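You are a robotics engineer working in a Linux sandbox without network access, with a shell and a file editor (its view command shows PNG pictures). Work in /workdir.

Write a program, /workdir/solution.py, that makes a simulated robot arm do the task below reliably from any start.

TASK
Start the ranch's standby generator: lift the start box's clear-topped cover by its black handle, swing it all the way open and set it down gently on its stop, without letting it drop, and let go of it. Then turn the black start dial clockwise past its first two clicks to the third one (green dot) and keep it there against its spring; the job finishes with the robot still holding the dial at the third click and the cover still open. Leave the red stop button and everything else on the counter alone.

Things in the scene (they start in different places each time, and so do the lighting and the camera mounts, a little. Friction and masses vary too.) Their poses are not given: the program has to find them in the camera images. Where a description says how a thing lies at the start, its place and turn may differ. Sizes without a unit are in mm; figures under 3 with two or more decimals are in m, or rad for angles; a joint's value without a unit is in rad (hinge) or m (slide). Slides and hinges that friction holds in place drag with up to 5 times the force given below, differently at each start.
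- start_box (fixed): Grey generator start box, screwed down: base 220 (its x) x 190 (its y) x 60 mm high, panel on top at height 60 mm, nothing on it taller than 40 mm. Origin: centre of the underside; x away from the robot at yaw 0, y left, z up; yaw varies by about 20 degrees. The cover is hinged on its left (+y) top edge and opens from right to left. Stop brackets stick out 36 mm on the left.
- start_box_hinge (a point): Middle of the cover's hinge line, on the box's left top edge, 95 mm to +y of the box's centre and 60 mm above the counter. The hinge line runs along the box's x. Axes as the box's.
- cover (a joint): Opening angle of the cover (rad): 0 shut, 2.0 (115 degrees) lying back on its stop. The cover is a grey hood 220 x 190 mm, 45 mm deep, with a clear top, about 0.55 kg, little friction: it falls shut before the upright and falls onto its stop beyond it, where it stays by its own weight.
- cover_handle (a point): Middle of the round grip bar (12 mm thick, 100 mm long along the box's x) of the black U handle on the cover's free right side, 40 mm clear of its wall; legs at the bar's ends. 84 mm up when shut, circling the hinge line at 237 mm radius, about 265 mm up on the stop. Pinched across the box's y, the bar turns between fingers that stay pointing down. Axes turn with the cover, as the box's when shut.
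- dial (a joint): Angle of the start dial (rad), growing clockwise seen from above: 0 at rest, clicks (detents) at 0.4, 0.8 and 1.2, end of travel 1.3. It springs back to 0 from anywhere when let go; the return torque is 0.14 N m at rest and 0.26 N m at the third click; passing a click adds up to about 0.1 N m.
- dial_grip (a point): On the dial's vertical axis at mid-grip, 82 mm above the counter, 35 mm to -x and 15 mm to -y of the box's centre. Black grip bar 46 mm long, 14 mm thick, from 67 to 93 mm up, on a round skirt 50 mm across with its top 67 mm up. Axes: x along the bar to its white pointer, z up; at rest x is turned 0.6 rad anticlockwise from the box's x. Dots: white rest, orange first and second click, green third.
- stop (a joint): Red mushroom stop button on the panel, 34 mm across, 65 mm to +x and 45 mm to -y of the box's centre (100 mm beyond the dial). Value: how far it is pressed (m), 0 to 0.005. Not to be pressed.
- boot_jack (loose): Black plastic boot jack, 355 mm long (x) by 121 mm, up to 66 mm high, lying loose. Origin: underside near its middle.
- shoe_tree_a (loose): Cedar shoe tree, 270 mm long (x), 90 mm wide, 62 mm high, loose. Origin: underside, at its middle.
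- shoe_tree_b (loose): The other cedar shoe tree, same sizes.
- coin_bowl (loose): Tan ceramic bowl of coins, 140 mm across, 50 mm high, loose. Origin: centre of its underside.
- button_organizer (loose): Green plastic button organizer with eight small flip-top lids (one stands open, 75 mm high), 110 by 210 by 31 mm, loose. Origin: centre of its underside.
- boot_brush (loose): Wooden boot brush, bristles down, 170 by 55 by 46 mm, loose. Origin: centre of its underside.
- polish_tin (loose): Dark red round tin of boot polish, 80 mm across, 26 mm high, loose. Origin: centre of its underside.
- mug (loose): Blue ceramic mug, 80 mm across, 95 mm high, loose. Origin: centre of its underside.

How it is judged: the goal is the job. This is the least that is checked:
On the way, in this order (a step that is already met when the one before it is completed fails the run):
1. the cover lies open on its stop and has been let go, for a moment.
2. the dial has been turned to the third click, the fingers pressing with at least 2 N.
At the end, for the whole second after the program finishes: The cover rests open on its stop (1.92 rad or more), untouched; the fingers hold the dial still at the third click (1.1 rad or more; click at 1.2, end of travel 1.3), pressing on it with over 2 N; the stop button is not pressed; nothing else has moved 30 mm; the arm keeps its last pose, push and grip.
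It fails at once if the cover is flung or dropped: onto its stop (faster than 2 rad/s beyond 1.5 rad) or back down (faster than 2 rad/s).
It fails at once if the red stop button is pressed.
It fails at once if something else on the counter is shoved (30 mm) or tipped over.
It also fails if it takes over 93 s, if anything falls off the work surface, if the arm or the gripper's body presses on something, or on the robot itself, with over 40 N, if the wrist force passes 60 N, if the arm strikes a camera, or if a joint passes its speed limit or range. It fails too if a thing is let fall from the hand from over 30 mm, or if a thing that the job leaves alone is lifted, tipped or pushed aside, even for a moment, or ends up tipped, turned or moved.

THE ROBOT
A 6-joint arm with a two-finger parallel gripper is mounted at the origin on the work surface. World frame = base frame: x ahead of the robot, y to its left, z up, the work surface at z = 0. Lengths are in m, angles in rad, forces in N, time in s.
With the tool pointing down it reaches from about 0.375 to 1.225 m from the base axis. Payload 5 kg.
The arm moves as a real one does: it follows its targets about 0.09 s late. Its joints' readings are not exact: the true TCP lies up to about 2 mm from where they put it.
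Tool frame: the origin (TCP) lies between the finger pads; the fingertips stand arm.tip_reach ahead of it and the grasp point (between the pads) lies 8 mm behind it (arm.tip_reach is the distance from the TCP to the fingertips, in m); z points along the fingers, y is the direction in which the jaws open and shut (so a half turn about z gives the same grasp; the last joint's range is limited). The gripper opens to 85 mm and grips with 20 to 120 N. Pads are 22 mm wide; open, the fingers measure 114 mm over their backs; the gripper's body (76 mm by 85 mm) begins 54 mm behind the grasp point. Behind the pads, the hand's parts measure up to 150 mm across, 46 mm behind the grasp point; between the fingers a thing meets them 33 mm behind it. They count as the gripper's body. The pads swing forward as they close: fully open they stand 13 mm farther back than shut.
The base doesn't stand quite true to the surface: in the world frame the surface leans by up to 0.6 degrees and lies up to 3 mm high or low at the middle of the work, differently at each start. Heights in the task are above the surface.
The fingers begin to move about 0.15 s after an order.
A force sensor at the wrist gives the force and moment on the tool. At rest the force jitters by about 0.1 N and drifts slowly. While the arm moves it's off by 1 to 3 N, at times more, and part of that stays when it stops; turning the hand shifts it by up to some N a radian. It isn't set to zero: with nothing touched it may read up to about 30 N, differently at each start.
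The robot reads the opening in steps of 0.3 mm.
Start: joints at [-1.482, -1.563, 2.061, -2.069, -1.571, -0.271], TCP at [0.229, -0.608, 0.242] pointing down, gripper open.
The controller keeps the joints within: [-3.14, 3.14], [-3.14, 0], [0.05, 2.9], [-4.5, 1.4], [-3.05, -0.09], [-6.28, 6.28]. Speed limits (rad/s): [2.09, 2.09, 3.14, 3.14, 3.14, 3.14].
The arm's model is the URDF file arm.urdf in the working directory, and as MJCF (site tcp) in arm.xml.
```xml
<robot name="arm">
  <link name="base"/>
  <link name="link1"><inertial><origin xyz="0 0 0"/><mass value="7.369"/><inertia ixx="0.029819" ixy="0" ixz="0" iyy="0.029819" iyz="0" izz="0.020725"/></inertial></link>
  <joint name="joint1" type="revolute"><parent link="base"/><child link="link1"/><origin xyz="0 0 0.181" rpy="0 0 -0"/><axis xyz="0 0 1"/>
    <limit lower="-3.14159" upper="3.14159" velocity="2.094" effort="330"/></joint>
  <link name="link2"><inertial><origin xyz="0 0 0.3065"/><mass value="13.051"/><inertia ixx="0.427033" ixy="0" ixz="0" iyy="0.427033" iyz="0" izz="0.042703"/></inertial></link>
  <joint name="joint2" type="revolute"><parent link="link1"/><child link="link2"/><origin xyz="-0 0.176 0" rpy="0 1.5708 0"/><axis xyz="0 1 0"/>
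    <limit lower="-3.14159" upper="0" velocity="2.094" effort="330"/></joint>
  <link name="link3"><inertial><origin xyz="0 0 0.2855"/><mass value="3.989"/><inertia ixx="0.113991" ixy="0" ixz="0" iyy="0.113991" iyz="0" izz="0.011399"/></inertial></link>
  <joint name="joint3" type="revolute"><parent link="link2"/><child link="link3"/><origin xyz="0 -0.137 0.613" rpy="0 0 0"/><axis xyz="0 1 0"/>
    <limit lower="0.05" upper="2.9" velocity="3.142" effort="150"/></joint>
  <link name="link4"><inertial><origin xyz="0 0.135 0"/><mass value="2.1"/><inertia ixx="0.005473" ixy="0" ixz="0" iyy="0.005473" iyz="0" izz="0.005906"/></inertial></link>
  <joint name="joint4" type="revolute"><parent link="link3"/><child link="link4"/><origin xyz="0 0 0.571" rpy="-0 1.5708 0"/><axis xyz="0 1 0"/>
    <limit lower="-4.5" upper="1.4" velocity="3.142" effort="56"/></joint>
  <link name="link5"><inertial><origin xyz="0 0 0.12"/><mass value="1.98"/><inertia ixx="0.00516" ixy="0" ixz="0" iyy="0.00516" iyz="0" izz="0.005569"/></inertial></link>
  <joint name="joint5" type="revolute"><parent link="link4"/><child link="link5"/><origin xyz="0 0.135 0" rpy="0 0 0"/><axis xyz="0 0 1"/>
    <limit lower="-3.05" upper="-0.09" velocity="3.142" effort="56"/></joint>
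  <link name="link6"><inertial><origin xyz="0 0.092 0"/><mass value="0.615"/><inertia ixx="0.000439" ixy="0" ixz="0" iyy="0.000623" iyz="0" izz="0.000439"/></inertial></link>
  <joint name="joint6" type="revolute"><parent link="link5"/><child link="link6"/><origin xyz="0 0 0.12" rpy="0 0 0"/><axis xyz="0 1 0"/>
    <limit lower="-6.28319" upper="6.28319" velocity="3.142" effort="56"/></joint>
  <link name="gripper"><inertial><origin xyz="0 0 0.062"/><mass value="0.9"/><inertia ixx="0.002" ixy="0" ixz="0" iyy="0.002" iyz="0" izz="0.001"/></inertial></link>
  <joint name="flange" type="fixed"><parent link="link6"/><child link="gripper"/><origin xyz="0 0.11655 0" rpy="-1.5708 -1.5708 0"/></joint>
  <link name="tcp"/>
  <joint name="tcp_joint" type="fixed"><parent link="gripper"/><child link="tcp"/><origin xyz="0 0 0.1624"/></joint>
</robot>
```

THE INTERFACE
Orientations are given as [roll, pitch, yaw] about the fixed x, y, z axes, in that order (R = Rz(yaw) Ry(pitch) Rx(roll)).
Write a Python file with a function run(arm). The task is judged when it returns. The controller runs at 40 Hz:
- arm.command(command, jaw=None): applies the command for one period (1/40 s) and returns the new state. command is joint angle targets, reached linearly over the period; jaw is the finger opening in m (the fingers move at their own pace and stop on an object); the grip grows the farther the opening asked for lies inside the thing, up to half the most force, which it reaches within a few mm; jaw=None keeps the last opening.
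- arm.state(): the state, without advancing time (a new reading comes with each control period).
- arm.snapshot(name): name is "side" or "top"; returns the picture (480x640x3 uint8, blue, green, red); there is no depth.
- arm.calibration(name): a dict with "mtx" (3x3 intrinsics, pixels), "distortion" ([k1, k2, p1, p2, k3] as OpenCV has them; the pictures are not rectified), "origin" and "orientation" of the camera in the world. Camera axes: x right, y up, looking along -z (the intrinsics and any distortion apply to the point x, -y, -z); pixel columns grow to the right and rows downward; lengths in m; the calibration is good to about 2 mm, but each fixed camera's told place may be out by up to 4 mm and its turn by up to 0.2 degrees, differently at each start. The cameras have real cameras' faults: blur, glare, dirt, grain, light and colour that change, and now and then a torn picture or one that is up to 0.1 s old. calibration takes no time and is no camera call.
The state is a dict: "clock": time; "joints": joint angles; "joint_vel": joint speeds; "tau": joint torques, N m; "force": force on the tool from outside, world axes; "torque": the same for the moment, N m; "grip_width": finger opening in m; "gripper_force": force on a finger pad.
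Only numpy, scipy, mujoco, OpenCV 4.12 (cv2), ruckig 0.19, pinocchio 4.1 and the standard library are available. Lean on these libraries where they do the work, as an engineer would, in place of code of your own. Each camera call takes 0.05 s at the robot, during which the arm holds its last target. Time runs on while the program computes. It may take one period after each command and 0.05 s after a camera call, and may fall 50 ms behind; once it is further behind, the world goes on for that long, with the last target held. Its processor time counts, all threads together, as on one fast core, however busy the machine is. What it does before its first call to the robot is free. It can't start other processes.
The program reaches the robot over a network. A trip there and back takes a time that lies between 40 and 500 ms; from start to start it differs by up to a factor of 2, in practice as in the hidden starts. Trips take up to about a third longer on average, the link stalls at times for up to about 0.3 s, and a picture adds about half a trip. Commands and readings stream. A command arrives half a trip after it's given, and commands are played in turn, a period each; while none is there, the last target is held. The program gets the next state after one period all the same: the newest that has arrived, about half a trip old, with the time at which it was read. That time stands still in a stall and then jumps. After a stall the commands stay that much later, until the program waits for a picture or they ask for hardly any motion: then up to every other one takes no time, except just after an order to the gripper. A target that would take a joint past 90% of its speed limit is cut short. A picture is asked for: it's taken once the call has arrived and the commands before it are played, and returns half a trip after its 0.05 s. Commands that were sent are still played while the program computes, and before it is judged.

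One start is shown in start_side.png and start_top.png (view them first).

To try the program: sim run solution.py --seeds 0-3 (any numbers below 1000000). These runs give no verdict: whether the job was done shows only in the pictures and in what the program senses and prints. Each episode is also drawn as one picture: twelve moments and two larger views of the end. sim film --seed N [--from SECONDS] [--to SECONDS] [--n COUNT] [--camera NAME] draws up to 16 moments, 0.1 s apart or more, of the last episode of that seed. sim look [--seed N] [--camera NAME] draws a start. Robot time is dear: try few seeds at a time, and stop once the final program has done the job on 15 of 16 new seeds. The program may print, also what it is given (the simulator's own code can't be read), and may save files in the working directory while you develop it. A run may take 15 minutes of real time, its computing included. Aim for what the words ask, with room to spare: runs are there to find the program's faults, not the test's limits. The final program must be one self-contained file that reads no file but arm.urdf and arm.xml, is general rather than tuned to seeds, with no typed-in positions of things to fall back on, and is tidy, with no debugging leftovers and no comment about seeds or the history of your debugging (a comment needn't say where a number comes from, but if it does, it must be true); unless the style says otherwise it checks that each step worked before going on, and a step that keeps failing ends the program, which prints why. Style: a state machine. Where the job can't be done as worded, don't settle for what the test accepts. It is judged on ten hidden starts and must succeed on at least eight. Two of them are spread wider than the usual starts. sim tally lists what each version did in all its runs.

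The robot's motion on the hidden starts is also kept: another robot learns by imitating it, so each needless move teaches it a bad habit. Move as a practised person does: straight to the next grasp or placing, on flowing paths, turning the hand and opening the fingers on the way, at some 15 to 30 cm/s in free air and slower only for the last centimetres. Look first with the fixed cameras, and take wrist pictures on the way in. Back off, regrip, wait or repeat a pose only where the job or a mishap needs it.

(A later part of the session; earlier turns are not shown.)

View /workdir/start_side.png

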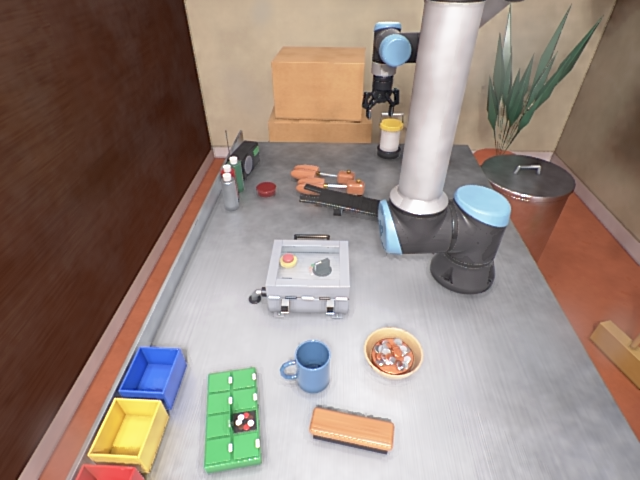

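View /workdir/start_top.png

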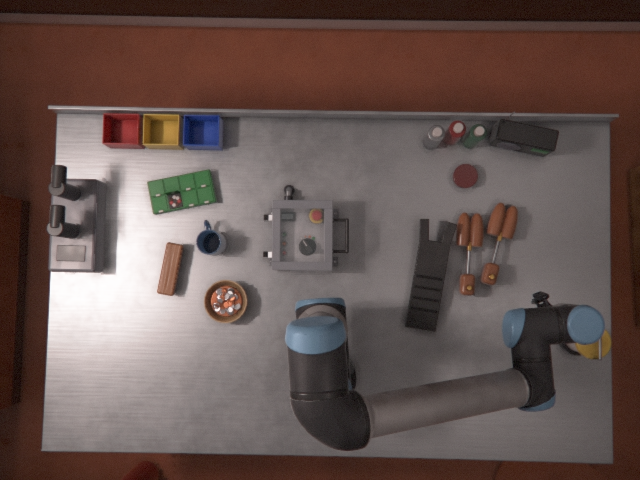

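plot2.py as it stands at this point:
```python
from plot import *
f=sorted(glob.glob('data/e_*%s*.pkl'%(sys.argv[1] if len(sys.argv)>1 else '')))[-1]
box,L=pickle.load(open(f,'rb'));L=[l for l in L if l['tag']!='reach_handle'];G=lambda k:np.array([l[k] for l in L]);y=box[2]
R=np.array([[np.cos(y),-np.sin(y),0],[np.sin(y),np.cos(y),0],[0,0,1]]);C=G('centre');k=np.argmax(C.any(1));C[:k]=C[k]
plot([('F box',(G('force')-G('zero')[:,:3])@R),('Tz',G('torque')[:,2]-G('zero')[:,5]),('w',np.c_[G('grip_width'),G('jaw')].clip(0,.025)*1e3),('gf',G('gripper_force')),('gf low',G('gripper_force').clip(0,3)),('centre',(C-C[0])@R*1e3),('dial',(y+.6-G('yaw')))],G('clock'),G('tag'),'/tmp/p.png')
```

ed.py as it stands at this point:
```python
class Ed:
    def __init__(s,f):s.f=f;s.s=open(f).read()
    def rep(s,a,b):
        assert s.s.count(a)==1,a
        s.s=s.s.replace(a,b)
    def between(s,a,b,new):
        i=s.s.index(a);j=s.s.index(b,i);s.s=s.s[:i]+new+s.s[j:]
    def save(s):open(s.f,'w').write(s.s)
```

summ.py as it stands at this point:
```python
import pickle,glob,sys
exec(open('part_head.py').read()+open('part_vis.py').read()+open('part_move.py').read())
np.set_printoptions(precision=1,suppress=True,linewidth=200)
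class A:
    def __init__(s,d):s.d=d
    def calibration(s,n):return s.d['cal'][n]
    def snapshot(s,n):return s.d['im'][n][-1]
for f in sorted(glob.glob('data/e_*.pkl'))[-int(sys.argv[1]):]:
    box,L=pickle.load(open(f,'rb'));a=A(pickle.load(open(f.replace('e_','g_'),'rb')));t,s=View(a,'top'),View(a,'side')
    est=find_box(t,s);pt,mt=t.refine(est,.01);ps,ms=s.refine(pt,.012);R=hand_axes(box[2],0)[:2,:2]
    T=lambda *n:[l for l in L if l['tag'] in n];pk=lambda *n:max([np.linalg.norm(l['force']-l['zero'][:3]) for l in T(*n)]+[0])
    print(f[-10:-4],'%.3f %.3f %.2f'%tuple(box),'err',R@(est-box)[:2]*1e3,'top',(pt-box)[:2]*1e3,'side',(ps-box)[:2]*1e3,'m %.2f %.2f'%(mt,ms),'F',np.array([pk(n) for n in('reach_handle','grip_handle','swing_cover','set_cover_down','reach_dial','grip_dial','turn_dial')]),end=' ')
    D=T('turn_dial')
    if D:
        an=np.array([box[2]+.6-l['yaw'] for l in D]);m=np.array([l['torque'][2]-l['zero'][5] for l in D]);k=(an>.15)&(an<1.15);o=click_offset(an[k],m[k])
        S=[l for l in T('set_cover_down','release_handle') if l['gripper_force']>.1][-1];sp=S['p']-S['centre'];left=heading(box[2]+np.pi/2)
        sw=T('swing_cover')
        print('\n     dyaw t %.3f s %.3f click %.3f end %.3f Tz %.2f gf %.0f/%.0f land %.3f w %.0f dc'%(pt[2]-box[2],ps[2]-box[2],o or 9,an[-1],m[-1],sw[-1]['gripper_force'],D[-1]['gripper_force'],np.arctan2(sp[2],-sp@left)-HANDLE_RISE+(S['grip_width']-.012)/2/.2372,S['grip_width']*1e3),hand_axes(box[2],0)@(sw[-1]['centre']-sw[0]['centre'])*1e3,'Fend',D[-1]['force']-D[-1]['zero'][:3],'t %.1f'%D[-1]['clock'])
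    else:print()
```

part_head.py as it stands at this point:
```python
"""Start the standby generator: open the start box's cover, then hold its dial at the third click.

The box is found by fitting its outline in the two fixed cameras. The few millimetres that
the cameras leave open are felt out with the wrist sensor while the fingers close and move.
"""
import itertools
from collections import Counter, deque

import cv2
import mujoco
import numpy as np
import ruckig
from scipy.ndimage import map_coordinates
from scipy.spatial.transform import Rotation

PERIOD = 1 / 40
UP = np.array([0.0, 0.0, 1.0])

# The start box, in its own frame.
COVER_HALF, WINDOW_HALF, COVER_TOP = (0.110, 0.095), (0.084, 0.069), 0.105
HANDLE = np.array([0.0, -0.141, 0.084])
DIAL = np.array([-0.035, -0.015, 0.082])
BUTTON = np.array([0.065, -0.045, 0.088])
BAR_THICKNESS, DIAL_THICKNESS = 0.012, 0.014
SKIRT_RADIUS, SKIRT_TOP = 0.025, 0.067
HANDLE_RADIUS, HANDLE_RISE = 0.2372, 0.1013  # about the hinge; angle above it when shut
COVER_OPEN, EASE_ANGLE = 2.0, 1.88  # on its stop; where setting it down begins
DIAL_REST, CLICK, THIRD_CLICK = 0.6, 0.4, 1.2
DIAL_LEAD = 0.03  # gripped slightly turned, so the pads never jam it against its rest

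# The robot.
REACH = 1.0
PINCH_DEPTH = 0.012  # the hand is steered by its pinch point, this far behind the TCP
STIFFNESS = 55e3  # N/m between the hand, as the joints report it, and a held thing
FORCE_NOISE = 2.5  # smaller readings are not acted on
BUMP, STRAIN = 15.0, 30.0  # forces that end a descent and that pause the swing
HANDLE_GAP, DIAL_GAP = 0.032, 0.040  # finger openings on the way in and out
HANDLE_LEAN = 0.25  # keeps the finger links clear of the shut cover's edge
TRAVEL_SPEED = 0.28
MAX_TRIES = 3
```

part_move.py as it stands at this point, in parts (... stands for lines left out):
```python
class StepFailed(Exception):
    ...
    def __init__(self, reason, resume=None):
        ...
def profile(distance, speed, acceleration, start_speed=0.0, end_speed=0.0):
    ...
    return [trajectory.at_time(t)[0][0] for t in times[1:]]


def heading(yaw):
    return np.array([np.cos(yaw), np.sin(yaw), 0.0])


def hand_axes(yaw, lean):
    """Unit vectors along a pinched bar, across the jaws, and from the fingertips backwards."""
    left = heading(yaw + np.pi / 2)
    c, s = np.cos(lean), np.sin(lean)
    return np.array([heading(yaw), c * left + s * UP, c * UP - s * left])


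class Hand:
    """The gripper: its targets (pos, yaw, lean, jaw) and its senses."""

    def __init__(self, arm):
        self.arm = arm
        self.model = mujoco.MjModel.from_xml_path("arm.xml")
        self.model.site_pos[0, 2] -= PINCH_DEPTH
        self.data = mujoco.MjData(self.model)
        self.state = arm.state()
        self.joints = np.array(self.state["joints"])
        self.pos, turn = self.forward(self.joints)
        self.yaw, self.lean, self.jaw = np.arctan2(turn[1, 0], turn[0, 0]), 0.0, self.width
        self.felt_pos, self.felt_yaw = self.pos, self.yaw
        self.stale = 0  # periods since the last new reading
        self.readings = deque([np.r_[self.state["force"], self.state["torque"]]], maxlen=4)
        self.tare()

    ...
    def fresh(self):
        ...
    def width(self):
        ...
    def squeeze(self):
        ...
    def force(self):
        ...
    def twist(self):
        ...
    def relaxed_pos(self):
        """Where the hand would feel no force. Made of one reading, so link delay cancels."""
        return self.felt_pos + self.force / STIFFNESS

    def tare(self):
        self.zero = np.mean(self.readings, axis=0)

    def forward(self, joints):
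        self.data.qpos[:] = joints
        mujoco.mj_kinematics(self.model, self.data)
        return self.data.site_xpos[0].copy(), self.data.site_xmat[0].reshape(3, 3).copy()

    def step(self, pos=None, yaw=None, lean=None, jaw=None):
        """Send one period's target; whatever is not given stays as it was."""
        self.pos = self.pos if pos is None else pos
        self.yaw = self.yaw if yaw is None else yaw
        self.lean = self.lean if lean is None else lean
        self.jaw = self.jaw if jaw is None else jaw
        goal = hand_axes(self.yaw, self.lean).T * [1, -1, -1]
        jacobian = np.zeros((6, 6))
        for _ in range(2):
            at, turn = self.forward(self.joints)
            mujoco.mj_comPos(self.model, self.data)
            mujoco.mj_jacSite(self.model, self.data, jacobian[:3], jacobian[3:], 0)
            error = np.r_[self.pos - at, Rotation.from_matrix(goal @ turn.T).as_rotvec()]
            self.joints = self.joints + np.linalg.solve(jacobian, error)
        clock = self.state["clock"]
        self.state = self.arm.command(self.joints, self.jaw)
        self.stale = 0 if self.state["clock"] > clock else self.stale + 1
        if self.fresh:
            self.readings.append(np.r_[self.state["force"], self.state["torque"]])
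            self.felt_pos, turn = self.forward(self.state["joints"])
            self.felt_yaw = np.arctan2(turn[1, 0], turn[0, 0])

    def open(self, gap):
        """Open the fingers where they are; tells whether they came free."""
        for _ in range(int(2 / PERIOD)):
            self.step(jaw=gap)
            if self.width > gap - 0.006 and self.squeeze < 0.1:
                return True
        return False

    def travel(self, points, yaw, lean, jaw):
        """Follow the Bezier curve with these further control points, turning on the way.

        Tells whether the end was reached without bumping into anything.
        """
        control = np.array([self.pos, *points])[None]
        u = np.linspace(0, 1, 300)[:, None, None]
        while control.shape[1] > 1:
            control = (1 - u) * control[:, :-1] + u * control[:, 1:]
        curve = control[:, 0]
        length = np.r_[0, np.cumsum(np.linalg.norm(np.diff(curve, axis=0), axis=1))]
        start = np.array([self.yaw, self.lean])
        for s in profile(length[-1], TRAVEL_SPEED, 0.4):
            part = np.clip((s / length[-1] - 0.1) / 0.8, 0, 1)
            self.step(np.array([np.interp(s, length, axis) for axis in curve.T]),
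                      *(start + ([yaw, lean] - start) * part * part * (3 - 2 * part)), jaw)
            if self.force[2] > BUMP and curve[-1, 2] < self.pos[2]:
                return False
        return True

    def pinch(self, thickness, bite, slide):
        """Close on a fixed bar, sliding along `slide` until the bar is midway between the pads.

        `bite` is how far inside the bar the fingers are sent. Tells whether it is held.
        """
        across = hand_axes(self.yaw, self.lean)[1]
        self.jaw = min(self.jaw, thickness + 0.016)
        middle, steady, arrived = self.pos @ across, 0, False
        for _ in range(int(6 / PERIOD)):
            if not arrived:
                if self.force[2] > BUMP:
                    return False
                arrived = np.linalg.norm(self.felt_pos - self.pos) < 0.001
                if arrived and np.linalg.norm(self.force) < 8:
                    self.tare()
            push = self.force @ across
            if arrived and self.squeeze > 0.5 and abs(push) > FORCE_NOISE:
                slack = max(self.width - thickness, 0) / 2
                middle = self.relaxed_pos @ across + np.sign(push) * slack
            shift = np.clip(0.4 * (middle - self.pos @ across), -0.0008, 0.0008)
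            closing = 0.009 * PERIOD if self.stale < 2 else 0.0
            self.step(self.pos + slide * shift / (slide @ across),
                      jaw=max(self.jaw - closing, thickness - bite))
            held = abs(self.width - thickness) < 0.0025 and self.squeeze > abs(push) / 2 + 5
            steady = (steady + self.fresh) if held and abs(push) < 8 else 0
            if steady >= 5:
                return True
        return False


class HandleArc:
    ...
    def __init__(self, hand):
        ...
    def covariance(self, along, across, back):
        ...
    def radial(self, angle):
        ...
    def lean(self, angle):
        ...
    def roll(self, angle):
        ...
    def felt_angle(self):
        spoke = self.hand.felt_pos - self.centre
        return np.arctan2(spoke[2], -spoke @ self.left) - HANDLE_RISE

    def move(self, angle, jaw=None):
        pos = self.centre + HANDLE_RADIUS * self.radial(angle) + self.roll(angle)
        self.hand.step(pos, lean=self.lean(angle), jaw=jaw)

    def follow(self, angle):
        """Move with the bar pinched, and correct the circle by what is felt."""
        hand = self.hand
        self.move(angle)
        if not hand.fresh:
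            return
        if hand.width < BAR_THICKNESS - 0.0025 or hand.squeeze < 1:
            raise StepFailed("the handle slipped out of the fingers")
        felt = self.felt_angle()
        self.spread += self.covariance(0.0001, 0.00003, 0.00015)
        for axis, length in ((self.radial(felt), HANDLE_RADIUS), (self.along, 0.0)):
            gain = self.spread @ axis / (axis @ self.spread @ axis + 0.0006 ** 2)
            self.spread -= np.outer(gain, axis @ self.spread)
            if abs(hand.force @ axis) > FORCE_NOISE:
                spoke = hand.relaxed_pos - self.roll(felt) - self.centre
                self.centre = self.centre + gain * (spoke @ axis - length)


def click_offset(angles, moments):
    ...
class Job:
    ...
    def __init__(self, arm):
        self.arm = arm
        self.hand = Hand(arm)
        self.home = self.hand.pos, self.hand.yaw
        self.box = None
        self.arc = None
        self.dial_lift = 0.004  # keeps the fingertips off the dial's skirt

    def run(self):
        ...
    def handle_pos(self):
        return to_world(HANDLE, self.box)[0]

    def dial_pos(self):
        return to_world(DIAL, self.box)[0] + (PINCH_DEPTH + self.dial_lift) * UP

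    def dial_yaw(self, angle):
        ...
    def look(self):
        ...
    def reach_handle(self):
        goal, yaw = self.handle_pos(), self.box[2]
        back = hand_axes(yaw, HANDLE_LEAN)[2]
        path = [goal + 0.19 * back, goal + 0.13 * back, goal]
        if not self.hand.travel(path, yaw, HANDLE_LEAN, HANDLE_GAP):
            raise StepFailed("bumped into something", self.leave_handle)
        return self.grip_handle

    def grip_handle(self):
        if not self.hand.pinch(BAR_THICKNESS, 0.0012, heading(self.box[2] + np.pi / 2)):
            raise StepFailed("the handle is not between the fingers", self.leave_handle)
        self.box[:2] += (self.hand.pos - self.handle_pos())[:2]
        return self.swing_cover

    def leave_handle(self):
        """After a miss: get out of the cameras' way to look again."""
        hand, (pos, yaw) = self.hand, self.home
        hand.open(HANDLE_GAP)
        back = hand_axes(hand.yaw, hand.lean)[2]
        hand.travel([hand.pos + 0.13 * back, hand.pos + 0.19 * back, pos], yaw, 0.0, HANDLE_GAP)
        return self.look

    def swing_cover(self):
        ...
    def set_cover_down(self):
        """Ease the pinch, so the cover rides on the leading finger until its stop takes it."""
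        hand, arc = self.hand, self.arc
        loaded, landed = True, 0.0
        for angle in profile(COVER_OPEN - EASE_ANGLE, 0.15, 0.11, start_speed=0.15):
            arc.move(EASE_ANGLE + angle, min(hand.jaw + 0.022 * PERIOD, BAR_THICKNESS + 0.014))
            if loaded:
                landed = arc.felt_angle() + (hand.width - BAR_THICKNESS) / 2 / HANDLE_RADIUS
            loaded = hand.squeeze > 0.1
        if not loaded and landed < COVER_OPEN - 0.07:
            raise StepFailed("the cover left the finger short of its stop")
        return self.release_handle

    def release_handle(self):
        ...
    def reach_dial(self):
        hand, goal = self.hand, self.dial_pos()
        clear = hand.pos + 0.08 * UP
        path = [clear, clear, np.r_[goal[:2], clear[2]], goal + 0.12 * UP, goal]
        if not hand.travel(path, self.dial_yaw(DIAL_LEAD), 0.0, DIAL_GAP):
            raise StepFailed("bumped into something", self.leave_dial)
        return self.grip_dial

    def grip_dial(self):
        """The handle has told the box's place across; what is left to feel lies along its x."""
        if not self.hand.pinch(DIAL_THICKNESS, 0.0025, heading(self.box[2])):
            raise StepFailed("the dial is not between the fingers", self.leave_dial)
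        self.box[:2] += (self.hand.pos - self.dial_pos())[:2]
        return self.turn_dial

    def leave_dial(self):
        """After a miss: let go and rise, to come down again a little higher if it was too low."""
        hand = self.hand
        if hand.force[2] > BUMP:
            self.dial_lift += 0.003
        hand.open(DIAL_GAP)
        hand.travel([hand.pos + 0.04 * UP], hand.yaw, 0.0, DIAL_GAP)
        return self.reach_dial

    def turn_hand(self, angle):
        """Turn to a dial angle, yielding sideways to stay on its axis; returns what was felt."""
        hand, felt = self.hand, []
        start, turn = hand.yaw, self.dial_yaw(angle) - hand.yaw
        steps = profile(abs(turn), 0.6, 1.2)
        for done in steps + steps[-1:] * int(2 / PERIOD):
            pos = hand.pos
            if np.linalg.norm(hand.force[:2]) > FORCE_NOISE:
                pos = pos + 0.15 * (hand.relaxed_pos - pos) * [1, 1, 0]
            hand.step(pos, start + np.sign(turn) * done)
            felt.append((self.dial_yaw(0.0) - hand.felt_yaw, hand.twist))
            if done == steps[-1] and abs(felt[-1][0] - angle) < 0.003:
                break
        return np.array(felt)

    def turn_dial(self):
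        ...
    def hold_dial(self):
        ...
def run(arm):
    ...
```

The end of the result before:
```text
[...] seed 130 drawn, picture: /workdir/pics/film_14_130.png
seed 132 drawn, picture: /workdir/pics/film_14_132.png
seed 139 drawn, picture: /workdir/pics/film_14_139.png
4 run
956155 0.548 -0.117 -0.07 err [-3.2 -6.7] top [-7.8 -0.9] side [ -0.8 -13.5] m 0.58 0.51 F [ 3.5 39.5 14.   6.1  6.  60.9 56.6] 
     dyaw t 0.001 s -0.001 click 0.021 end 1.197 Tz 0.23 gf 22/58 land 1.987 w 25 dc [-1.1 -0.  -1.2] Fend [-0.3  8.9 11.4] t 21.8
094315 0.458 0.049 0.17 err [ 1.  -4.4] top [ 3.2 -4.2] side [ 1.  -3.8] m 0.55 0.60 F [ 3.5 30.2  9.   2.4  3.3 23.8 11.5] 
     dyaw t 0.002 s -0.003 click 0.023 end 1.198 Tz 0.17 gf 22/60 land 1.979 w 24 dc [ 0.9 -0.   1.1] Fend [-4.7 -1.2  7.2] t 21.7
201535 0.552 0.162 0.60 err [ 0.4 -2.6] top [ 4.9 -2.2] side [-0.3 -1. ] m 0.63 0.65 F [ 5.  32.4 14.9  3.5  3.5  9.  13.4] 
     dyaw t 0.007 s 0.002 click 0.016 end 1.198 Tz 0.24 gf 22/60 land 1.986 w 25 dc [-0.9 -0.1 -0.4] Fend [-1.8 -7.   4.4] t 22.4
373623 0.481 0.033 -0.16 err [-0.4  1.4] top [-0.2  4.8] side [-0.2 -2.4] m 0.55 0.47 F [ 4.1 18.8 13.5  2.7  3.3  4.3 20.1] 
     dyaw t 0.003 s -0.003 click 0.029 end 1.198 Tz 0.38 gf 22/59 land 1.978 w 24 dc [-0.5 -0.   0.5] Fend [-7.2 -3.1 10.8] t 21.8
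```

```bash
cd /workdir; python3 plot2.py 956155; python3 -c "
import pickle,glob,numpy as np
np.set_printoptions(precision=2,suppress=True,linewidth=200)
box,L=pickle.load(open(glob.glob('data/e_*956155.pkl')[0],'rb'));y=box[2]+.57
R=np.array([[np.cos(y),-np.sin(y),0],[np.sin(y),np.cos(y),0],[0,0,1]]);i=[l['tag'] for l in L].index('grip_dial');b=L[i]
for l in L[i+50:i+135:2]:print(l['tag'],'%.2f'%l['clock'],(l['cmd']-b['cmd'])@R*1e3,(l['p']-b['cmd'])@R*1e3,(l['force']-l['zero'][:3])@R,(l['torque']-l['zero'][3:])@R,'%.1f %.1f %.1f'%(l['jaw']*1e3,l['grip_width']*1e3,l['gripper_force']))
"
```

View /tmp/p.png

View /workdir/pics/film_14_122.png

```text
grip_dial 17.01 [0. 0. 0.] [-0. -0. -0.] [0.31 0.26 0.68] [-0.    0.01 -0.01] 18.5 23.4 0.0
grip_dial 17.06 [0. 0. 0.] [ 0. -0.  0.] [0.26 0.31 0.68] [ 0.    0.01 -0.01] 18.1 22.8 0.0
grip_dial 17.11 [0. 0. 0.] [-0.   -0.01  0.  ] [0.3  0.25 0.71] [ 0.    0.01 -0.  ] 17.6 22.5 0.0
grip_dial 17.12 [0. 0. 0.] [-0. -0. -0.] [0.27 0.32 0.59] [ 0.  0. -0.] 17.2 22.2 0.0
grip_dial 17.17 [0. 0. 0.] [-0. -0. -0.] [0.31 0.26 0.56] [-0.    0.01 -0.01] 16.7 21.8 0.0
grip_dial 17.25 [0. 0. 0.] [-0.  0. -0.] [0.33 0.26 0.66] [-0.  0.  0.] 16.3 21.2 0.0
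grip_dial 17.30 [0. 0. 0.] [-0.01 -0.   -0.  ] [0.33 0.32 0.66] [0. 0. 0.] 15.8 20.6 0.0
grip_dial 17.35 [0. 0. 0.] [0. 0. 0.] [0.25 0.22 0.75] [-0.  0. -0.] 15.4 20.3 0.0
grip_dial 17.41 [0. 0. 0.] [ 0.  0. -0.] [0.27 0.21 0.67] [0.   0.01 0.  ] 14.9 19.7 0.0
grip_dial 17.43 [0. 0. 0.] [ 0.  0. -0.] [0.25 0.22 0.71] [-0.    0.01 -0.  ] 14.5 19.7 0.0
grip_dial 17.48 [0. 0. 0.] [ 0. -0.  0.] [0.19 0.23 0.74] [ 0.  0. -0.] 14.0 19.0 0.0
grip_dial 17.53 [0. 0. 0.] [-0. -0.  0.] [0.33 0.28 0.63] [-0.    0.01 -0.  ] 13.6 18.7 0.0
grip_dial 17.60 [0. 0. 0.] [ 0.01 -0.03  0.02] [ 0.37 -1.17  0.39] [-0.49  0.02  0.01] 13.1 18.1 0.9
grip_dial 17.65 [0. 0. 0.] [ 0.02 -0.14  0.08] [ 0.44 -3.4  -1.24] [-1.01 -0.01  0.04] 12.7 17.5 1.8
grip_dial 17.72 [ 1.91 -1.23  0.  ] [ 0.03 -0.29  0.14] [ 0.48 -5.57 -3.44] [-1.61 -0.09  0.06] 12.2 17.2 2.9
grip_dial 17.77 [ 2.61 -1.67  0.  ] [ 0.03 -0.4   0.17] [ 0.64 -7.59 -4.98] [-2.16 -0.14  0.07] 11.8 16.5 3.9
grip_dial 17.82 [ 2.79 -1.79  0.  ] [ 0.04 -0.51  0.22] [ 0.87 -9.72 -6.49] [-2.72 -0.21  0.09] 11.5 16.2 4.9
grip_dial 17.87 [ 2.76 -1.77  0.  ] [ 0.05 -0.63  0.26] [  1.08 -11.83  -8.18] [-3.28 -0.28  0.11] 11.5 15.9 5.9
grip_dial 17.90 [ 2.74 -1.76  0.  ] [ 0.05 -0.71  0.28] [  1.12 -13.46  -9.18] [-3.82 -0.32  0.12] 11.5 15.6 6.9
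grip_dial 17.93 [ 2.66 -1.7   0.  ] [ 0.05 -0.78  0.3 ] [  1.16 -14.64 -10.55] [-4.14 -0.32  0.13] 11.5 15.3 7.4
grip_dial 17.99 [ 2.58 -1.66  0.  ] [ 0.04 -0.89  0.33] [  0.87 -16.33 -12.26] [-4.58 -0.2   0.13] 11.5 14.7 8.2
grip_dial 18.04 [ 2.39 -1.53  0.  ] [ 0.02 -0.99  0.35] [  1.02 -18.38 -14.13] [-5.16 -0.21  0.12] 11.5 14.4 9.2
grip_dial 18.11 [ 2.31 -1.48  0.  ] [ 0.35 -1.27  0.32] [ -8.78 -14.05  -6.68] [-4.07  2.6   0.13] 11.5 13.7 14.3
grip_dial 18.15 [ 2.39 -1.53  0.  ] [ 0.75 -1.58  0.19] [-24.1   -2.68  12.73] [-0.79  6.9   0.13] 11.5 13.4 24.3
grip_dial 18.20 [ 2.51 -1.61  0.  ] [ 1.07 -1.81  0.07] [-35.88   7.98  31.33] [ 2.31 10.44  0.12] 11.5 13.4 35.9
grip_dial 18.25 [ 2.57 -1.65  0.  ] [ 1.2  -1.89  0.06] [-41.7   12.45  39.58] [ 3.62 12.13  0.12] 11.5 13.1 46.8
grip_dial 18.32 [ 2.59 -1.66  0.  ] [ 1.23 -1.91  0.09] [-43.18  13.34  40.77] [ 3.91 12.55  0.11] 11.5 12.8 58.3
grip_dial 18.38 [ 2.6  -1.67  0.  ] [ 1.2  -1.89  0.1 ] [-42.03  12.18  38.96] [ 3.54 12.22  0.12] 11.5 12.8 58.3
grip_dial 18.43 [ 2.61 -1.67  0.  ] [ 1.16 -1.88  0.12] [-40.76  10.99  36.93] [ 3.19 11.84  0.12] 11.5 12.8 58.3
grip_dial 18.48 [ 2.63 -1.69  0.  ] [ 1.08 -1.87  0.13] [-38.68   8.77  33.78] [ 2.57 11.23  0.12] 11.5 12.8 58.3
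grip_dial 18.52 [ 2.66 -1.71  0.  ] [ 1.05 -1.84  0.15] [-37.26   7.37  31.44] [ 2.14 10.76  0.12] 11.5 12.8 58.3
grip_dial 18.56 [ 2.66 -1.71  0.  ] [ 1.03 -1.83  0.16] [-36.64   6.9   30.32] [ 1.96 10.58  0.12] 11.5 12.8 58.3
grip_dial 18.62 [ 2.66 -1.71  0.  ] [ 1.08 -1.84  0.15] [-38.06   7.95  32.44] [ 2.33 11.02  0.12] 11.5 12.8 58.4
turn_dial 18.68 [ 2.04 -1.7   0.  ] [ 1.13 -1.84  0.14] [-39.2    9.38  34.47] [ 2.74 11.34  0.11] 11.5 12.8 58.6
turn_dial 18.71 [ 1.59 -1.69  0.  ] [ 1.15 -1.84  0.13] [-39.67  10.08  35.24] [ 2.93 11.47  0.1 ] 11.5 12.8 58.8
turn_dial 18.77 [ 1.27 -1.68  0.  ] [ 1.16 -1.85  0.12] [-39.94  10.44  35.93] [ 3.07 11.58  0.11] 11.5 12.8 58.9
turn_dial 18.82 [ 1.04 -1.68  0.  ] [ 1.16 -1.86  0.12] [-40.08  10.61  36.19] [ 3.1  11.62  0.11] 11.5 12.8 58.9
turn_dial 18.87 [ 0.87 -1.67  0.  ] [ 1.18 -1.86  0.12] [-40.64  10.89  36.7 ] [ 3.19 11.76  0.11] 11.5 12.8 59.0
turn_dial 18.92 [ 0.75 -1.67  0.  ] [ 1.18 -1.87  0.12] [-41.04  11.2   37.17] [ 3.29 11.87  0.11] 11.5 12.8 59.1
turn_dial 18.97 [ 0.66 -1.67  0.  ] [ 1.16 -1.88  0.12] [-40.67  11.29  37.26] [ 3.33 11.82  0.11] 11.5 12.8 59.1
turn_dial 19.00 [ 0.59 -1.68  0.  ] [ 1.06 -1.92  0.13] [-37.98  10.57  35.41] [ 3.12 11.03  0.12] 11.5 12.8 59.0
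turn_dial 19.05 [ 0.52 -1.69  0.  ] [ 0.9  -1.9   0.16] [-31.64   8.95  30.25] [2.64 9.2  0.13] 11.5 12.8 58.4
turn_dial 19.11 [ 0.46 -1.71  0.  ] [ 0.73 -1.9   0.19] [-24.87   7.58  25.23] [2.21 7.27 0.14] 11.5 12.8 58.3
```

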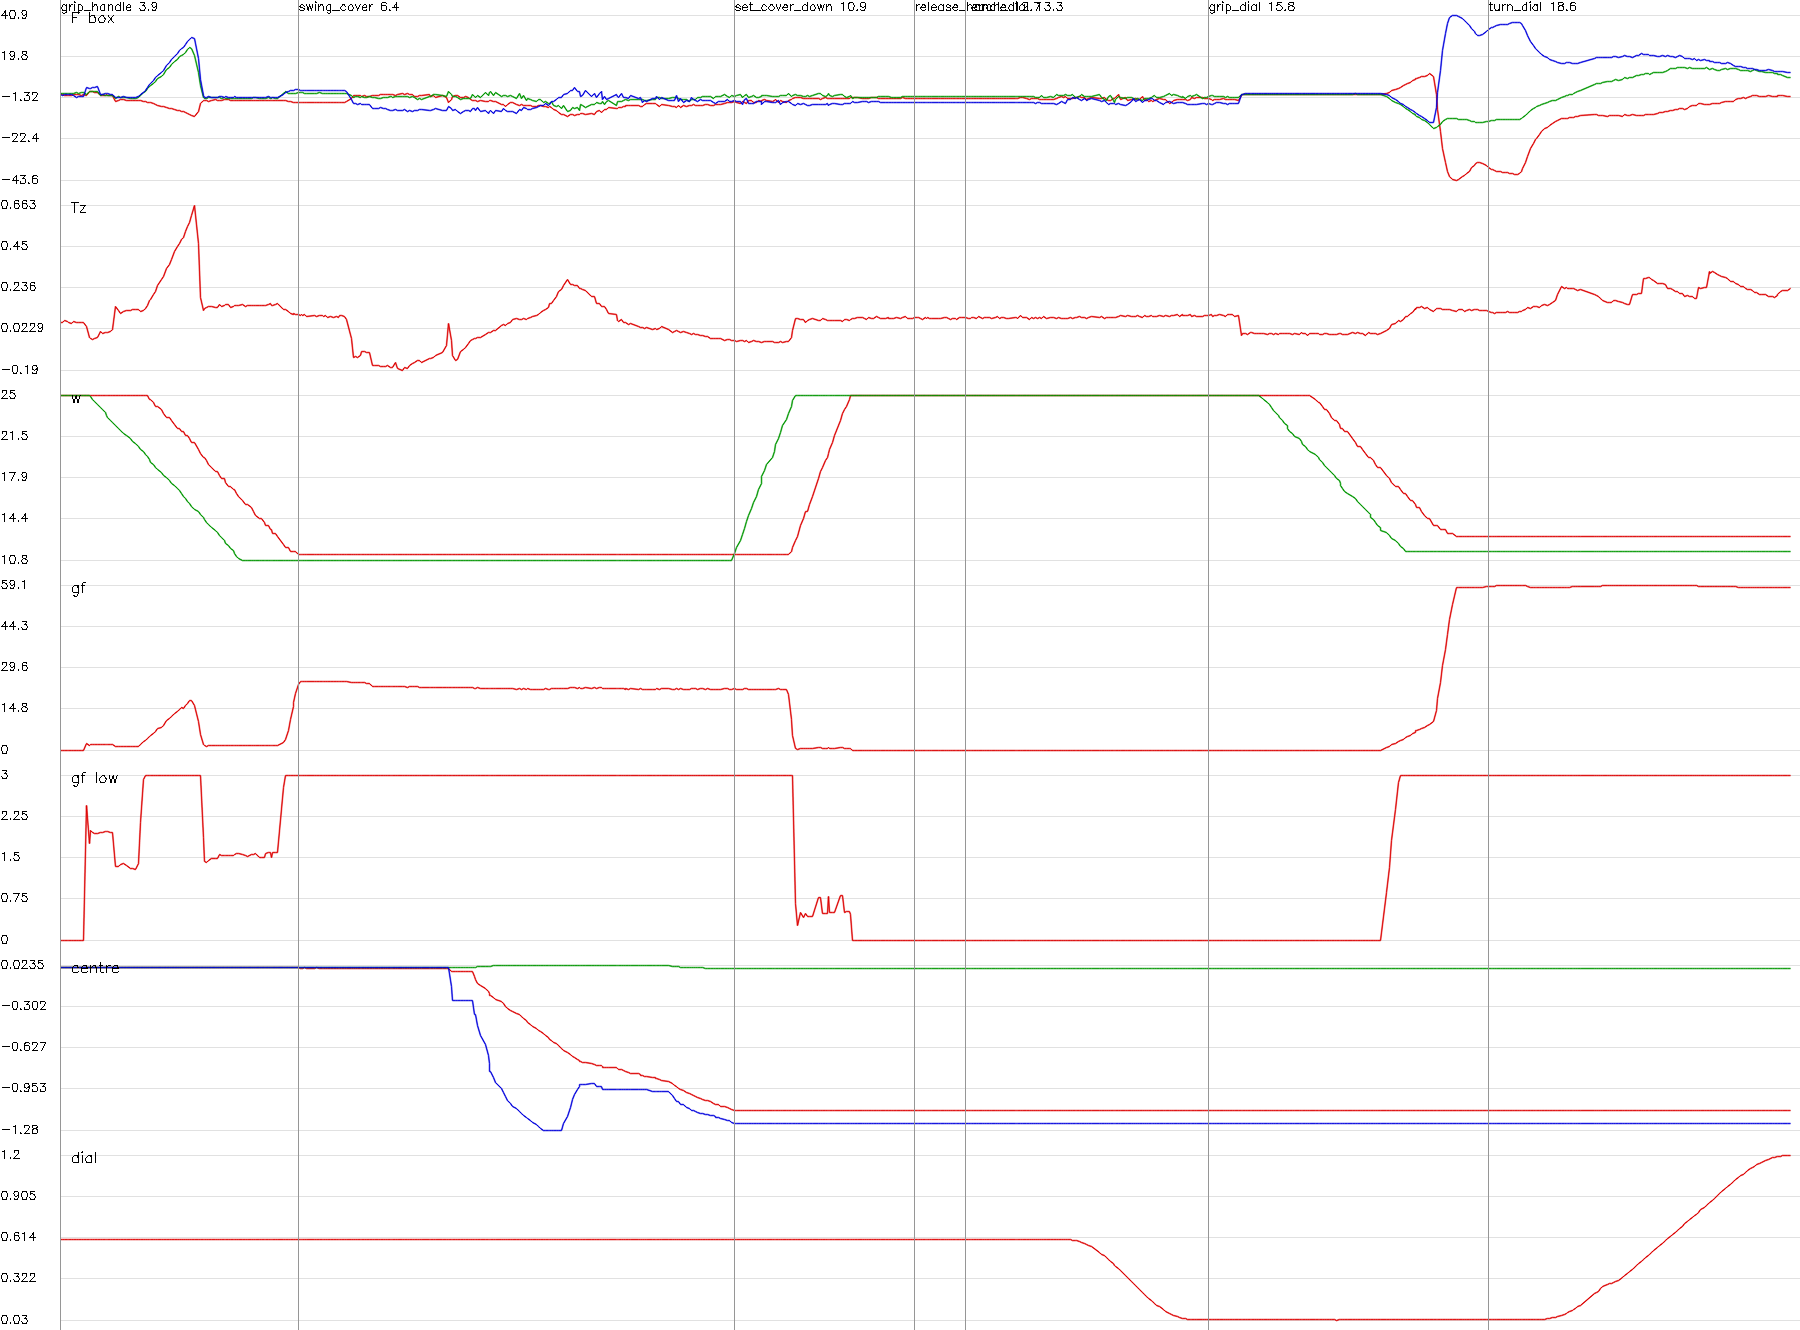

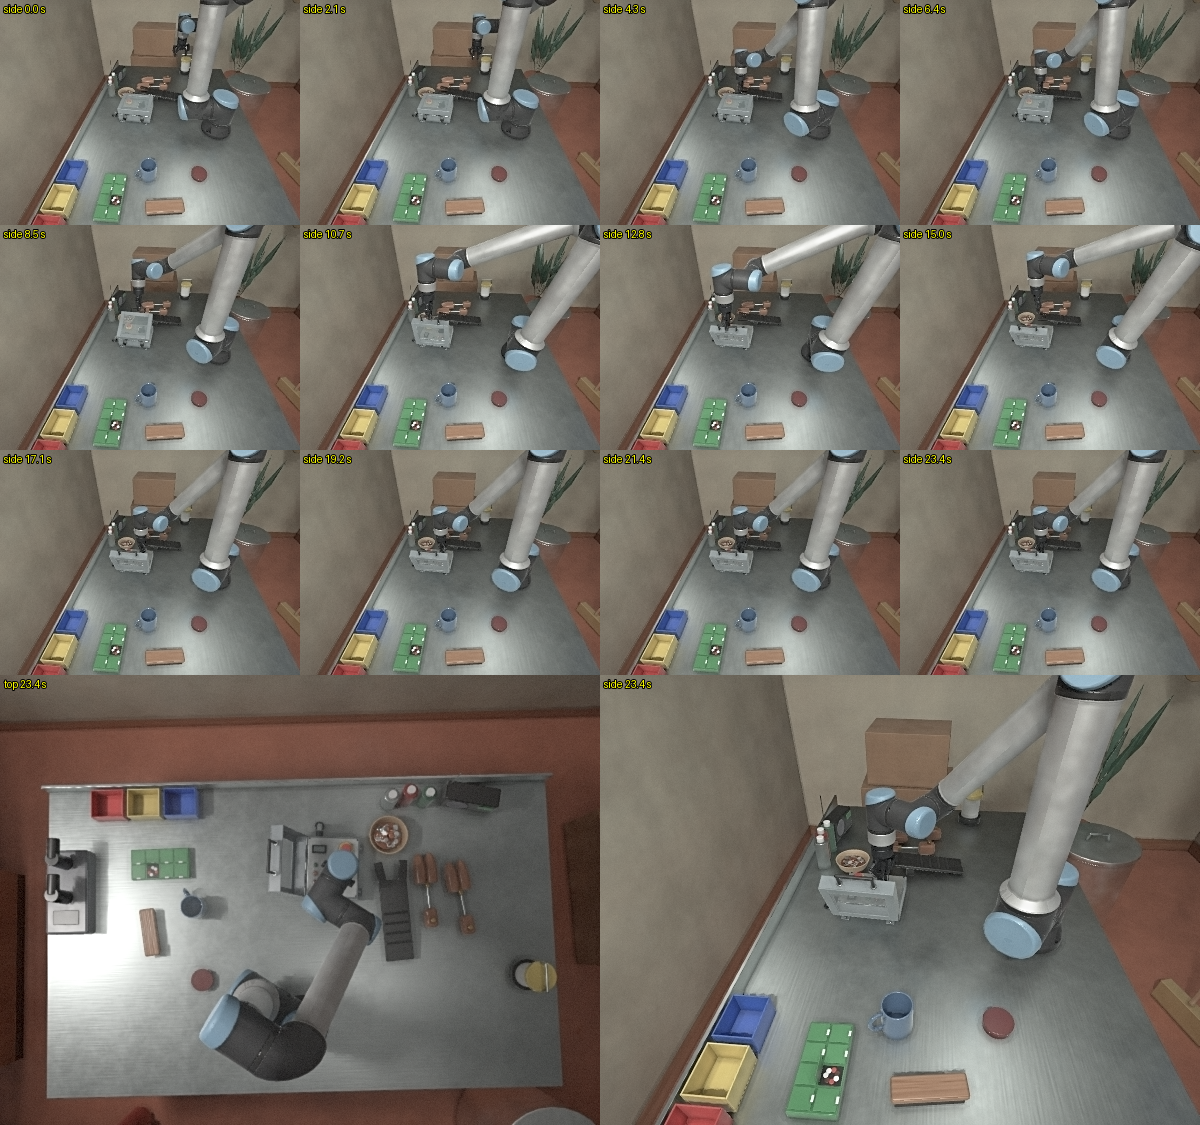

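```bash
cd /workdir; python3 -c "
import pickle,glob,numpy as np,vis,cv2
np.set_printoptions(precision=2,suppress=True,linewidth=200)
box,L=pickle.load(open(glob.glob('data/e_*956155.pkl')[0],'rb'));y=box[2]
R=np.array([[np.cos(y),-np.sin(y),0],[np.sin(y),np.cos(y),0],[0,0,1]]);i=[l['tag'] for l in L].index('grip_handle');b=L[i]
for l in L[i+4:i+22]:print('%.2f'%l['clock'],(l['p']-[*box[:2],0])@R*1e3,(l['force']-b['force'])@R,'%.1f %.1f'%(l['grip_width']*1e3,l['gripper_force']))
d=pickle.load(open(glob.glob('data/g_*956155.pkl')[0],'rb'))
a=vis.rect(d['im']['top'][0],vis.Camera(d['cal']['top']),box,.07,.25,.0007);s=cv2.resize(d['im']['side'][0][140:260,250:390],(833,len(a)),interpolation=cv2.INTER_CUBIC)
cv2.imwrite('/tmp/t.png',cv2.convertScaleAbs(np.hstack([a,s]),alpha=1.9))
"
```

View /tmp/t.png

```text
4.03 [  -3.19 -152.19  101.14] [-0.93 -0.01 -0.28] 32.1 0.0
4.06 [  -3.17 -151.52   98.63] [-0.82  0.31 -0.49] 32.1 0.0
4.08 [  -3.19 -150.89   96.22] [-0.66  0.34 -0.89] 32.1 0.0
4.11 [  -3.23 -150.28   94.02] [-0.44  0.77 -1.62] 32.1 0.0
4.13 [  -3.27 -149.76   92.07] [-0.45  0.12 -1.03] 32.1 0.0
4.16 [  -3.28 -149.31   90.38] [-0.91  0.62 -1.28] 32.1 0.0
4.18 [  -3.3  -148.93   88.92] [-0.61  0.58 -1.18] 32.1 0.0
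4.22 [  -3.29 -148.54   87.36] [-1.07 -0.19  3.49] 32.1 2.4
4.24 [  -3.16 -148.37   86.54] [0.91 1.12 2.62] 32.1 1.8
4.26 [  -3.09 -148.27   86.08] [0.96 1.31 3.05] 32.1 2.0
4.28 [  -3.03 -148.19   85.71] [0.88 1.28 3.33] 32.1 2.0
4.30 [  -2.97 -148.09   85.24] [0.67 1.13 3.31] 32.1 1.9
4.33 [  -2.94 -148.01   84.89] [0.74 0.93 3.68] 32.1 1.9
4.36 [  -2.91 -147.95   84.58] [0.71 1.03 3.53] 32.1 2.0
4.38 [  -2.9  -147.91   84.44] [0.72 1.13 3.65] 32.1 2.0
4.41 [  -2.88 -147.9    84.37] [0.68 1.03 3.89] 32.1 2.0
4.42 [  -2.87 -147.9    84.35] [0.84 1.03 3.87] 32.1 2.0
4.43 [  -2.86 -147.91   84.33] [0.7  1.   3.83] 32.1 2.0
```

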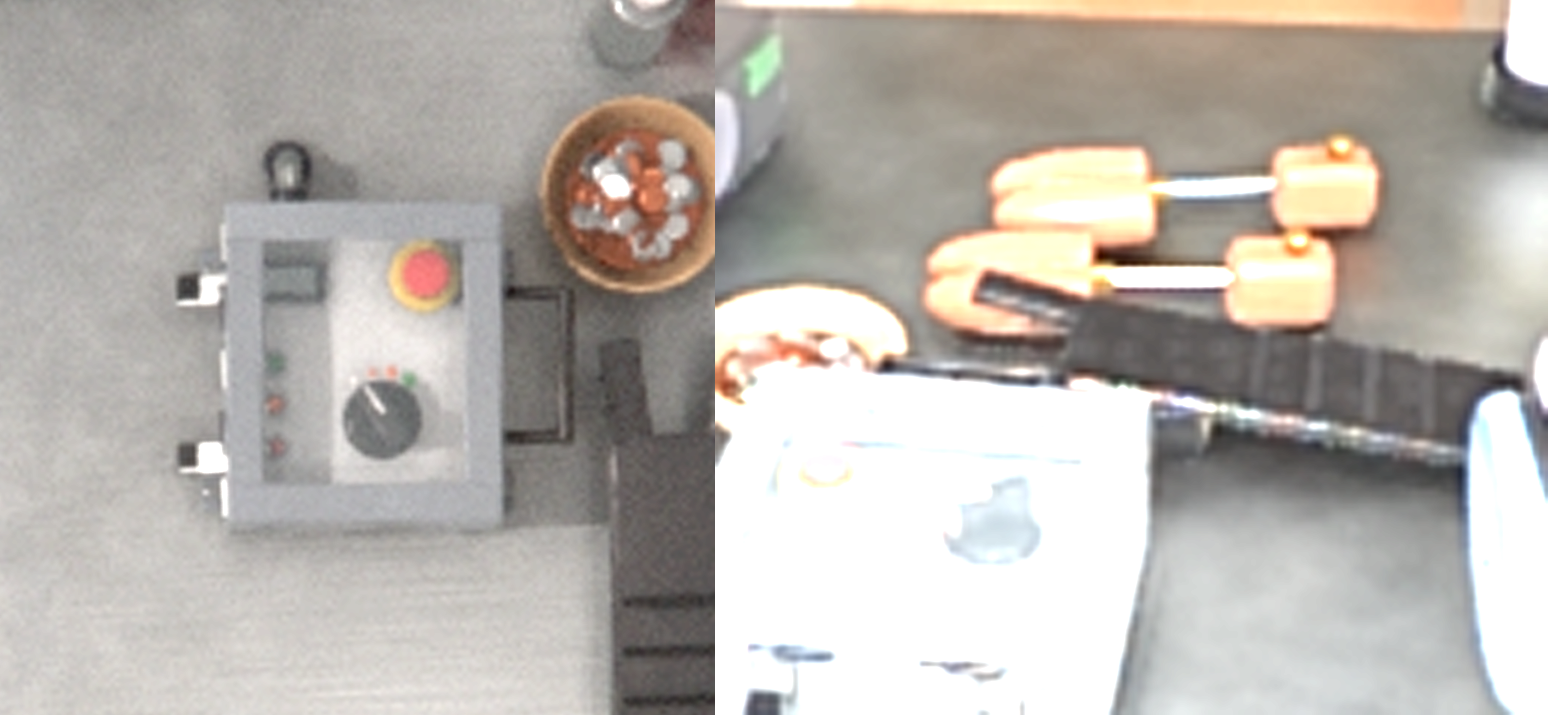

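```bash
cd /workdir; python3 - <<'E'
from ed import Ed
e=Ed('part_head.py')
e.rep("PINCH_DEPTH = 0.012  # the hand is steered by its pinch point, this far behind the TCP\n","""# The handle is pinched this far behind the TCP: the fingertips then stay above things lying
# beside the box, and the finger links above the cover's edge.
PINCH_DEPTH = 0.005
""")
e.rep("HANDLE_LEAN = 0.25  # keeps the finger links clear of the shut cover's edge\n","")
e.rep("0.032, 0.040","0.036, 0.040")
e.rep("between the hand, as","between the TCP, as")
e.save()
e=Ed('part_move.py')
e.between("def hand_axes","class Hand:","")
e.rep("The gripper: its targets (pos, yaw, lean, jaw)","The gripper, always pointing down: its targets (pos, yaw, jaw)")
e.rep("        self.model.site_pos[0, 2] -= PINCH_DEPTH\n","")
e.rep("self.yaw, self.lean, self.jaw = np.arctan2(turn[1, 0], turn[0, 0]), 0.0, self.width","self.yaw, self.jaw = np.arctan2(turn[1, 0], turn[0, 0]), self.width")
e.rep("Where the hand would","Where the TCP would")
e.rep("yaw=None, lean=None, jaw=None","yaw=None, jaw=None")
e.rep("        self.lean = self.lean if lean is None else lean\n","")
e.rep("hand_axes(self.yaw, self.lean).T * [1, -1, -1]","np.array([heading(self.yaw), heading(self.yaw - np.pi / 2), -UP]).T")
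e.rep("points, yaw, lean, jaw)","points, yaw, jaw)")
e.rep("start = np.array([self.yaw, self.lean])\n","start = self.yaw\n")
e.rep("*(start + ([yaw, lean] - start) * part * part * (3 - 2 * part)), jaw)","start + (yaw - start) * part * part * (3 - 2 * part), jaw)")
e.between("    def pinch(","    def follow(",'''    def pinch(self, thickness, bite, slide=None):
        """Close on a fixed bar, shifting until it is midway between the pads.

        `bite` is how far inside the bar the fingers are sent. If the shift is to go along
        `slide` instead of straight across, it is finished before the fingers clamp.
        Tells whether the bar is held.
        """
        across = heading(self.yaw + np.pi / 2)
        self.jaw = min(self.jaw, thickness + 0.017)
        middle, steady, arrived = self.pos @ across, 0, False
        for _ in range(int(7 / PERIOD)):
            lag = np.linalg.norm(self.felt_pos - self.pos)
            if not arrived:
                if self.force[2] > BUMP:
                    return False
                arrived = lag < 0.001
                if arrived and self.squeeze < 0.1:
                    self.tare()
            push = self.force @ across
            if arrived and self.squeeze > 0.5 and abs(push) > FORCE_NOISE:
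                slack = max(self.width - thickness, 0) / 2
                middle = self.relaxed_pos @ across + np.sign(push) * slack
            if self.width < thickness + 0.002 and abs(push) < 2 * FORCE_NOISE and lag < 0.0005:
                slide = None
            way, gap = (across, -bite) if slide is None else (slide / (slide @ across), 0.001)
            shift = np.clip(0.4 * (middle - self.pos @ across), -0.0008, 0.0008)
            closing = 0.009 * PERIOD if self.stale < 2 else 0.0
            self.step(self.pos + way * shift, jaw=max(self.jaw - closing, thickness + gap))
            held = abs(self.width - thickness) < 0.0025 and self.squeeze > 10 and abs(push) < 8
            steady = steady + self.fresh if held else 0
            if steady >= 3:
                return True
        return False


class HandleArc:
    """The TCP's circle about the hinge, its centre corrected by a Kalman filter on the force."""

    def __init__(self, hand):
        self.hand = hand
        self.along, self.left = heading(hand.yaw), heading(hand.yaw + np.pi / 2)
        self.centre = hand.pos - HANDLE_RADIUS * self.radial(0.0)
        self.spread = self.covariance(0.0003, 0.0005, 0.004)

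    def covariance(self, along, left, up):
        axes = np.array([along * self.along, left * self.left, up * UP])
        return axes.T @ axes

    def radial(self, angle):
        return UP * np.sin(angle + HANDLE_RISE) - self.left * np.cos(angle + HANDLE_RISE)

    def roll(self, angle):
        """Early in the swing the cover's weight makes the turning bar roll down the pads."""
        return UP * BAR_THICKNESS / 2 * np.clip(angle, 0, 0.8)

    def point(self, angle):
        return self.centre + HANDLE_RADIUS * self.radial(angle) + self.roll(angle)

    def felt_angle(self):
        spoke = self.hand.felt_pos - self.centre
        return np.arctan2(spoke[2], -spoke @ self.left) - HANDLE_RISE

''')
e.rep("self.move(angle)","hand.step(self.point(angle))")
e.rep("return to_world(HANDLE, self.box)[0]","return to_world(HANDLE, self.box)[0] - PINCH_DEPTH * UP")
e.rep("(PINCH_DEPTH + self.dial_lift)","self.dial_lift")
e.between("        goal, yaw = self.handle_pos()","            raise","""        goal = self.handle_pos()
        path = [goal + 0.19 * UP, goal + 0.13 * UP, goal]
        if not self.hand.travel(path, self.box[2], HANDLE_GAP):
""")
e.rep("0.0012, heading(self.box[2] + np.pi / 2))","0.0012)")
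e.between("        back = hand_axes(hand.yaw","        return self.look","        hand.travel([hand.pos + 0.13 * UP, hand.pos + 0.19 * UP, pos], yaw, HANDLE_GAP)\n")
e.between("            arc.move(EASE","            loaded = hand.squeeze","""            lead = max(hand.width - BAR_THICKNESS, 0) / 2
            hand.step(arc.point(EASE_ANGLE + angle) - 0.7 * lead * UP,
                      jaw=min(hand.jaw + 0.022 * PERIOD, BAR_THICKNESS + 0.014))
            if loaded:
                landed = arc.felt_angle() + lead / HANDLE_RADIUS
""")
e.rep('''until its stop takes it."""''','''until its stop takes it.

        The bar leads the hand and so lies lower; the hand sinks to keep it on the pad.
        """''')
e.rep("self.dial_yaw(DIAL_LEAD), 0.0,","self.dial_yaw(DIAL_LEAD),")
e.rep("hand.yaw, 0.0, DIAL_GAP","hand.yaw, DIAL_GAP")
e.rep("0.0025, heading","0.0014, heading")
e.rep("yielding sideways to stay on its axis","yielding to stay on its axis")
e.rep("hand.force[:2]) > FORCE_NOISE","hand.force) > FORCE_NOISE")
e.rep(" * (hand.relaxed_pos - pos) * [1, 1, 0]"," * (hand.relaxed_pos - pos)")
e.save()
e=Ed('summ.py');e.rep("class A:","hand_axes=lambda y,l:np.array([heading(y),heading(y+np.pi/2),UP])\nclass A:");e.save()
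E
cat part_head.py part_vis.py part_move.py dev_tail.py > dev.py; sim run dev.py --seeds 122,127,5,3 | grep -v drawn; python3 summ.py 4
```

```text
seed 122: ran (24.11 s, 0.07 s of it while the program computed)
  peaks (forces smoothed over 0.04 s; joint_speed as a share of its limit): {'wrist_N': 34.2, 'joint_speed': 0.36}
  printed:
    The cover is open and the dial is held at the third click.
    log 1799218104932036
seed 127: ran (23.77 s, 0.07 s of it while the program computed)
  peaks (forces smoothed over 0.04 s; joint_speed as a share of its limit): {'wrist_N': 13.08, 'joint_speed': 0.36}
  printed:
    The cover is open and the dial is held at the third click.
    log 1799218106449162
seed 5: ran (44.6 s, 0.08 s of it while the program computed)
  peaks (forces smoothed over 0.04 s; joint_speed as a share of its limit): {'wrist_N': 13.28, 'joint_speed': 0.81}
  printed:
    hold_dial: the dial's spring is not felt in the fingers
    hold_dial: the dial's spring is not felt in the fingers
    hold_dial: the dial's spring is not felt in the fingers
    Giving up: the job is not done.
    log 1799218108517581
seed 3: ran (23.13 s, 0.07 s of it while the program computed)
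  peaks (forces smoothed over 0.04 s; joint_speed as a share of its limit): {'wrist_N': 20.07, 'joint_speed': 0.36}
  printed:
    The cover is open and the dial is held at the third click.
    log 1799218108830736
4 run
932036 0.548 -0.118 -0.07 err [-2.9 -6.4] top [-7.5 -0.6] side [ -0.5 -13.2] m 0.58 0.51 F [ 3.9 35.  15.1  3.   2.9 15.2  5. ] 
     dyaw t 0.001 s -0.001 click 0.026 end 1.198 Tz 0.22 gf 19/33 land 1.991 w 26 dc [-0.8 -0.1 -0.7] Fend [-0.  -2.3  0. ] t 22.5
449162 0.510 -0.088 0.32 err [-0. -0.] top [1.9 1.5] side [-1.2 -1.9] m 0.58 0.63 F [ 4.7  4.7 14.4  3.5  3.5  2.   3.2] 
     dyaw t 0.004 s -0.005 click 0.030 end 1.227 Tz 0.33 gf 18/32 land 1.989 w 25 dc [-2.3  0.   0.4] Fend [ 0.4  1.2 -0.9] t 22.2
517581 0.516 0.129 0.01 err [ 0.1 -0.1] top [ 0.1 -0.4] side [0.1 0.2] m 0.57 0.34 F [ 4.   3.3 15.1  2.4  7.2  6.   8.1] 
     dyaw t -0.007 s 0.006 click 0.021 end 1.198 Tz -0.28 gf 19/33 land 1.978 w 23 dc [-0.2  0.2  2.4] Fend [-0.6 -0.7  0.9] t 43.1
830736 0.563 -0.046 0.23 err [ 0.  -4.1] top [ 1.3 -8.1] side [ 1.4 -4.9] m 0.51 0.56 F [ 3.6 21.6 17.9  3.   3.   2.3  4. ] 
     dyaw t 0.002 s -0.008 click 0.026 end 1.197 Tz 0.30 gf 19/32 land 1.984 w 24 dc [-2.6 -0.   0. ] Fend [1.6 0.7 0.1] t 21.6
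```

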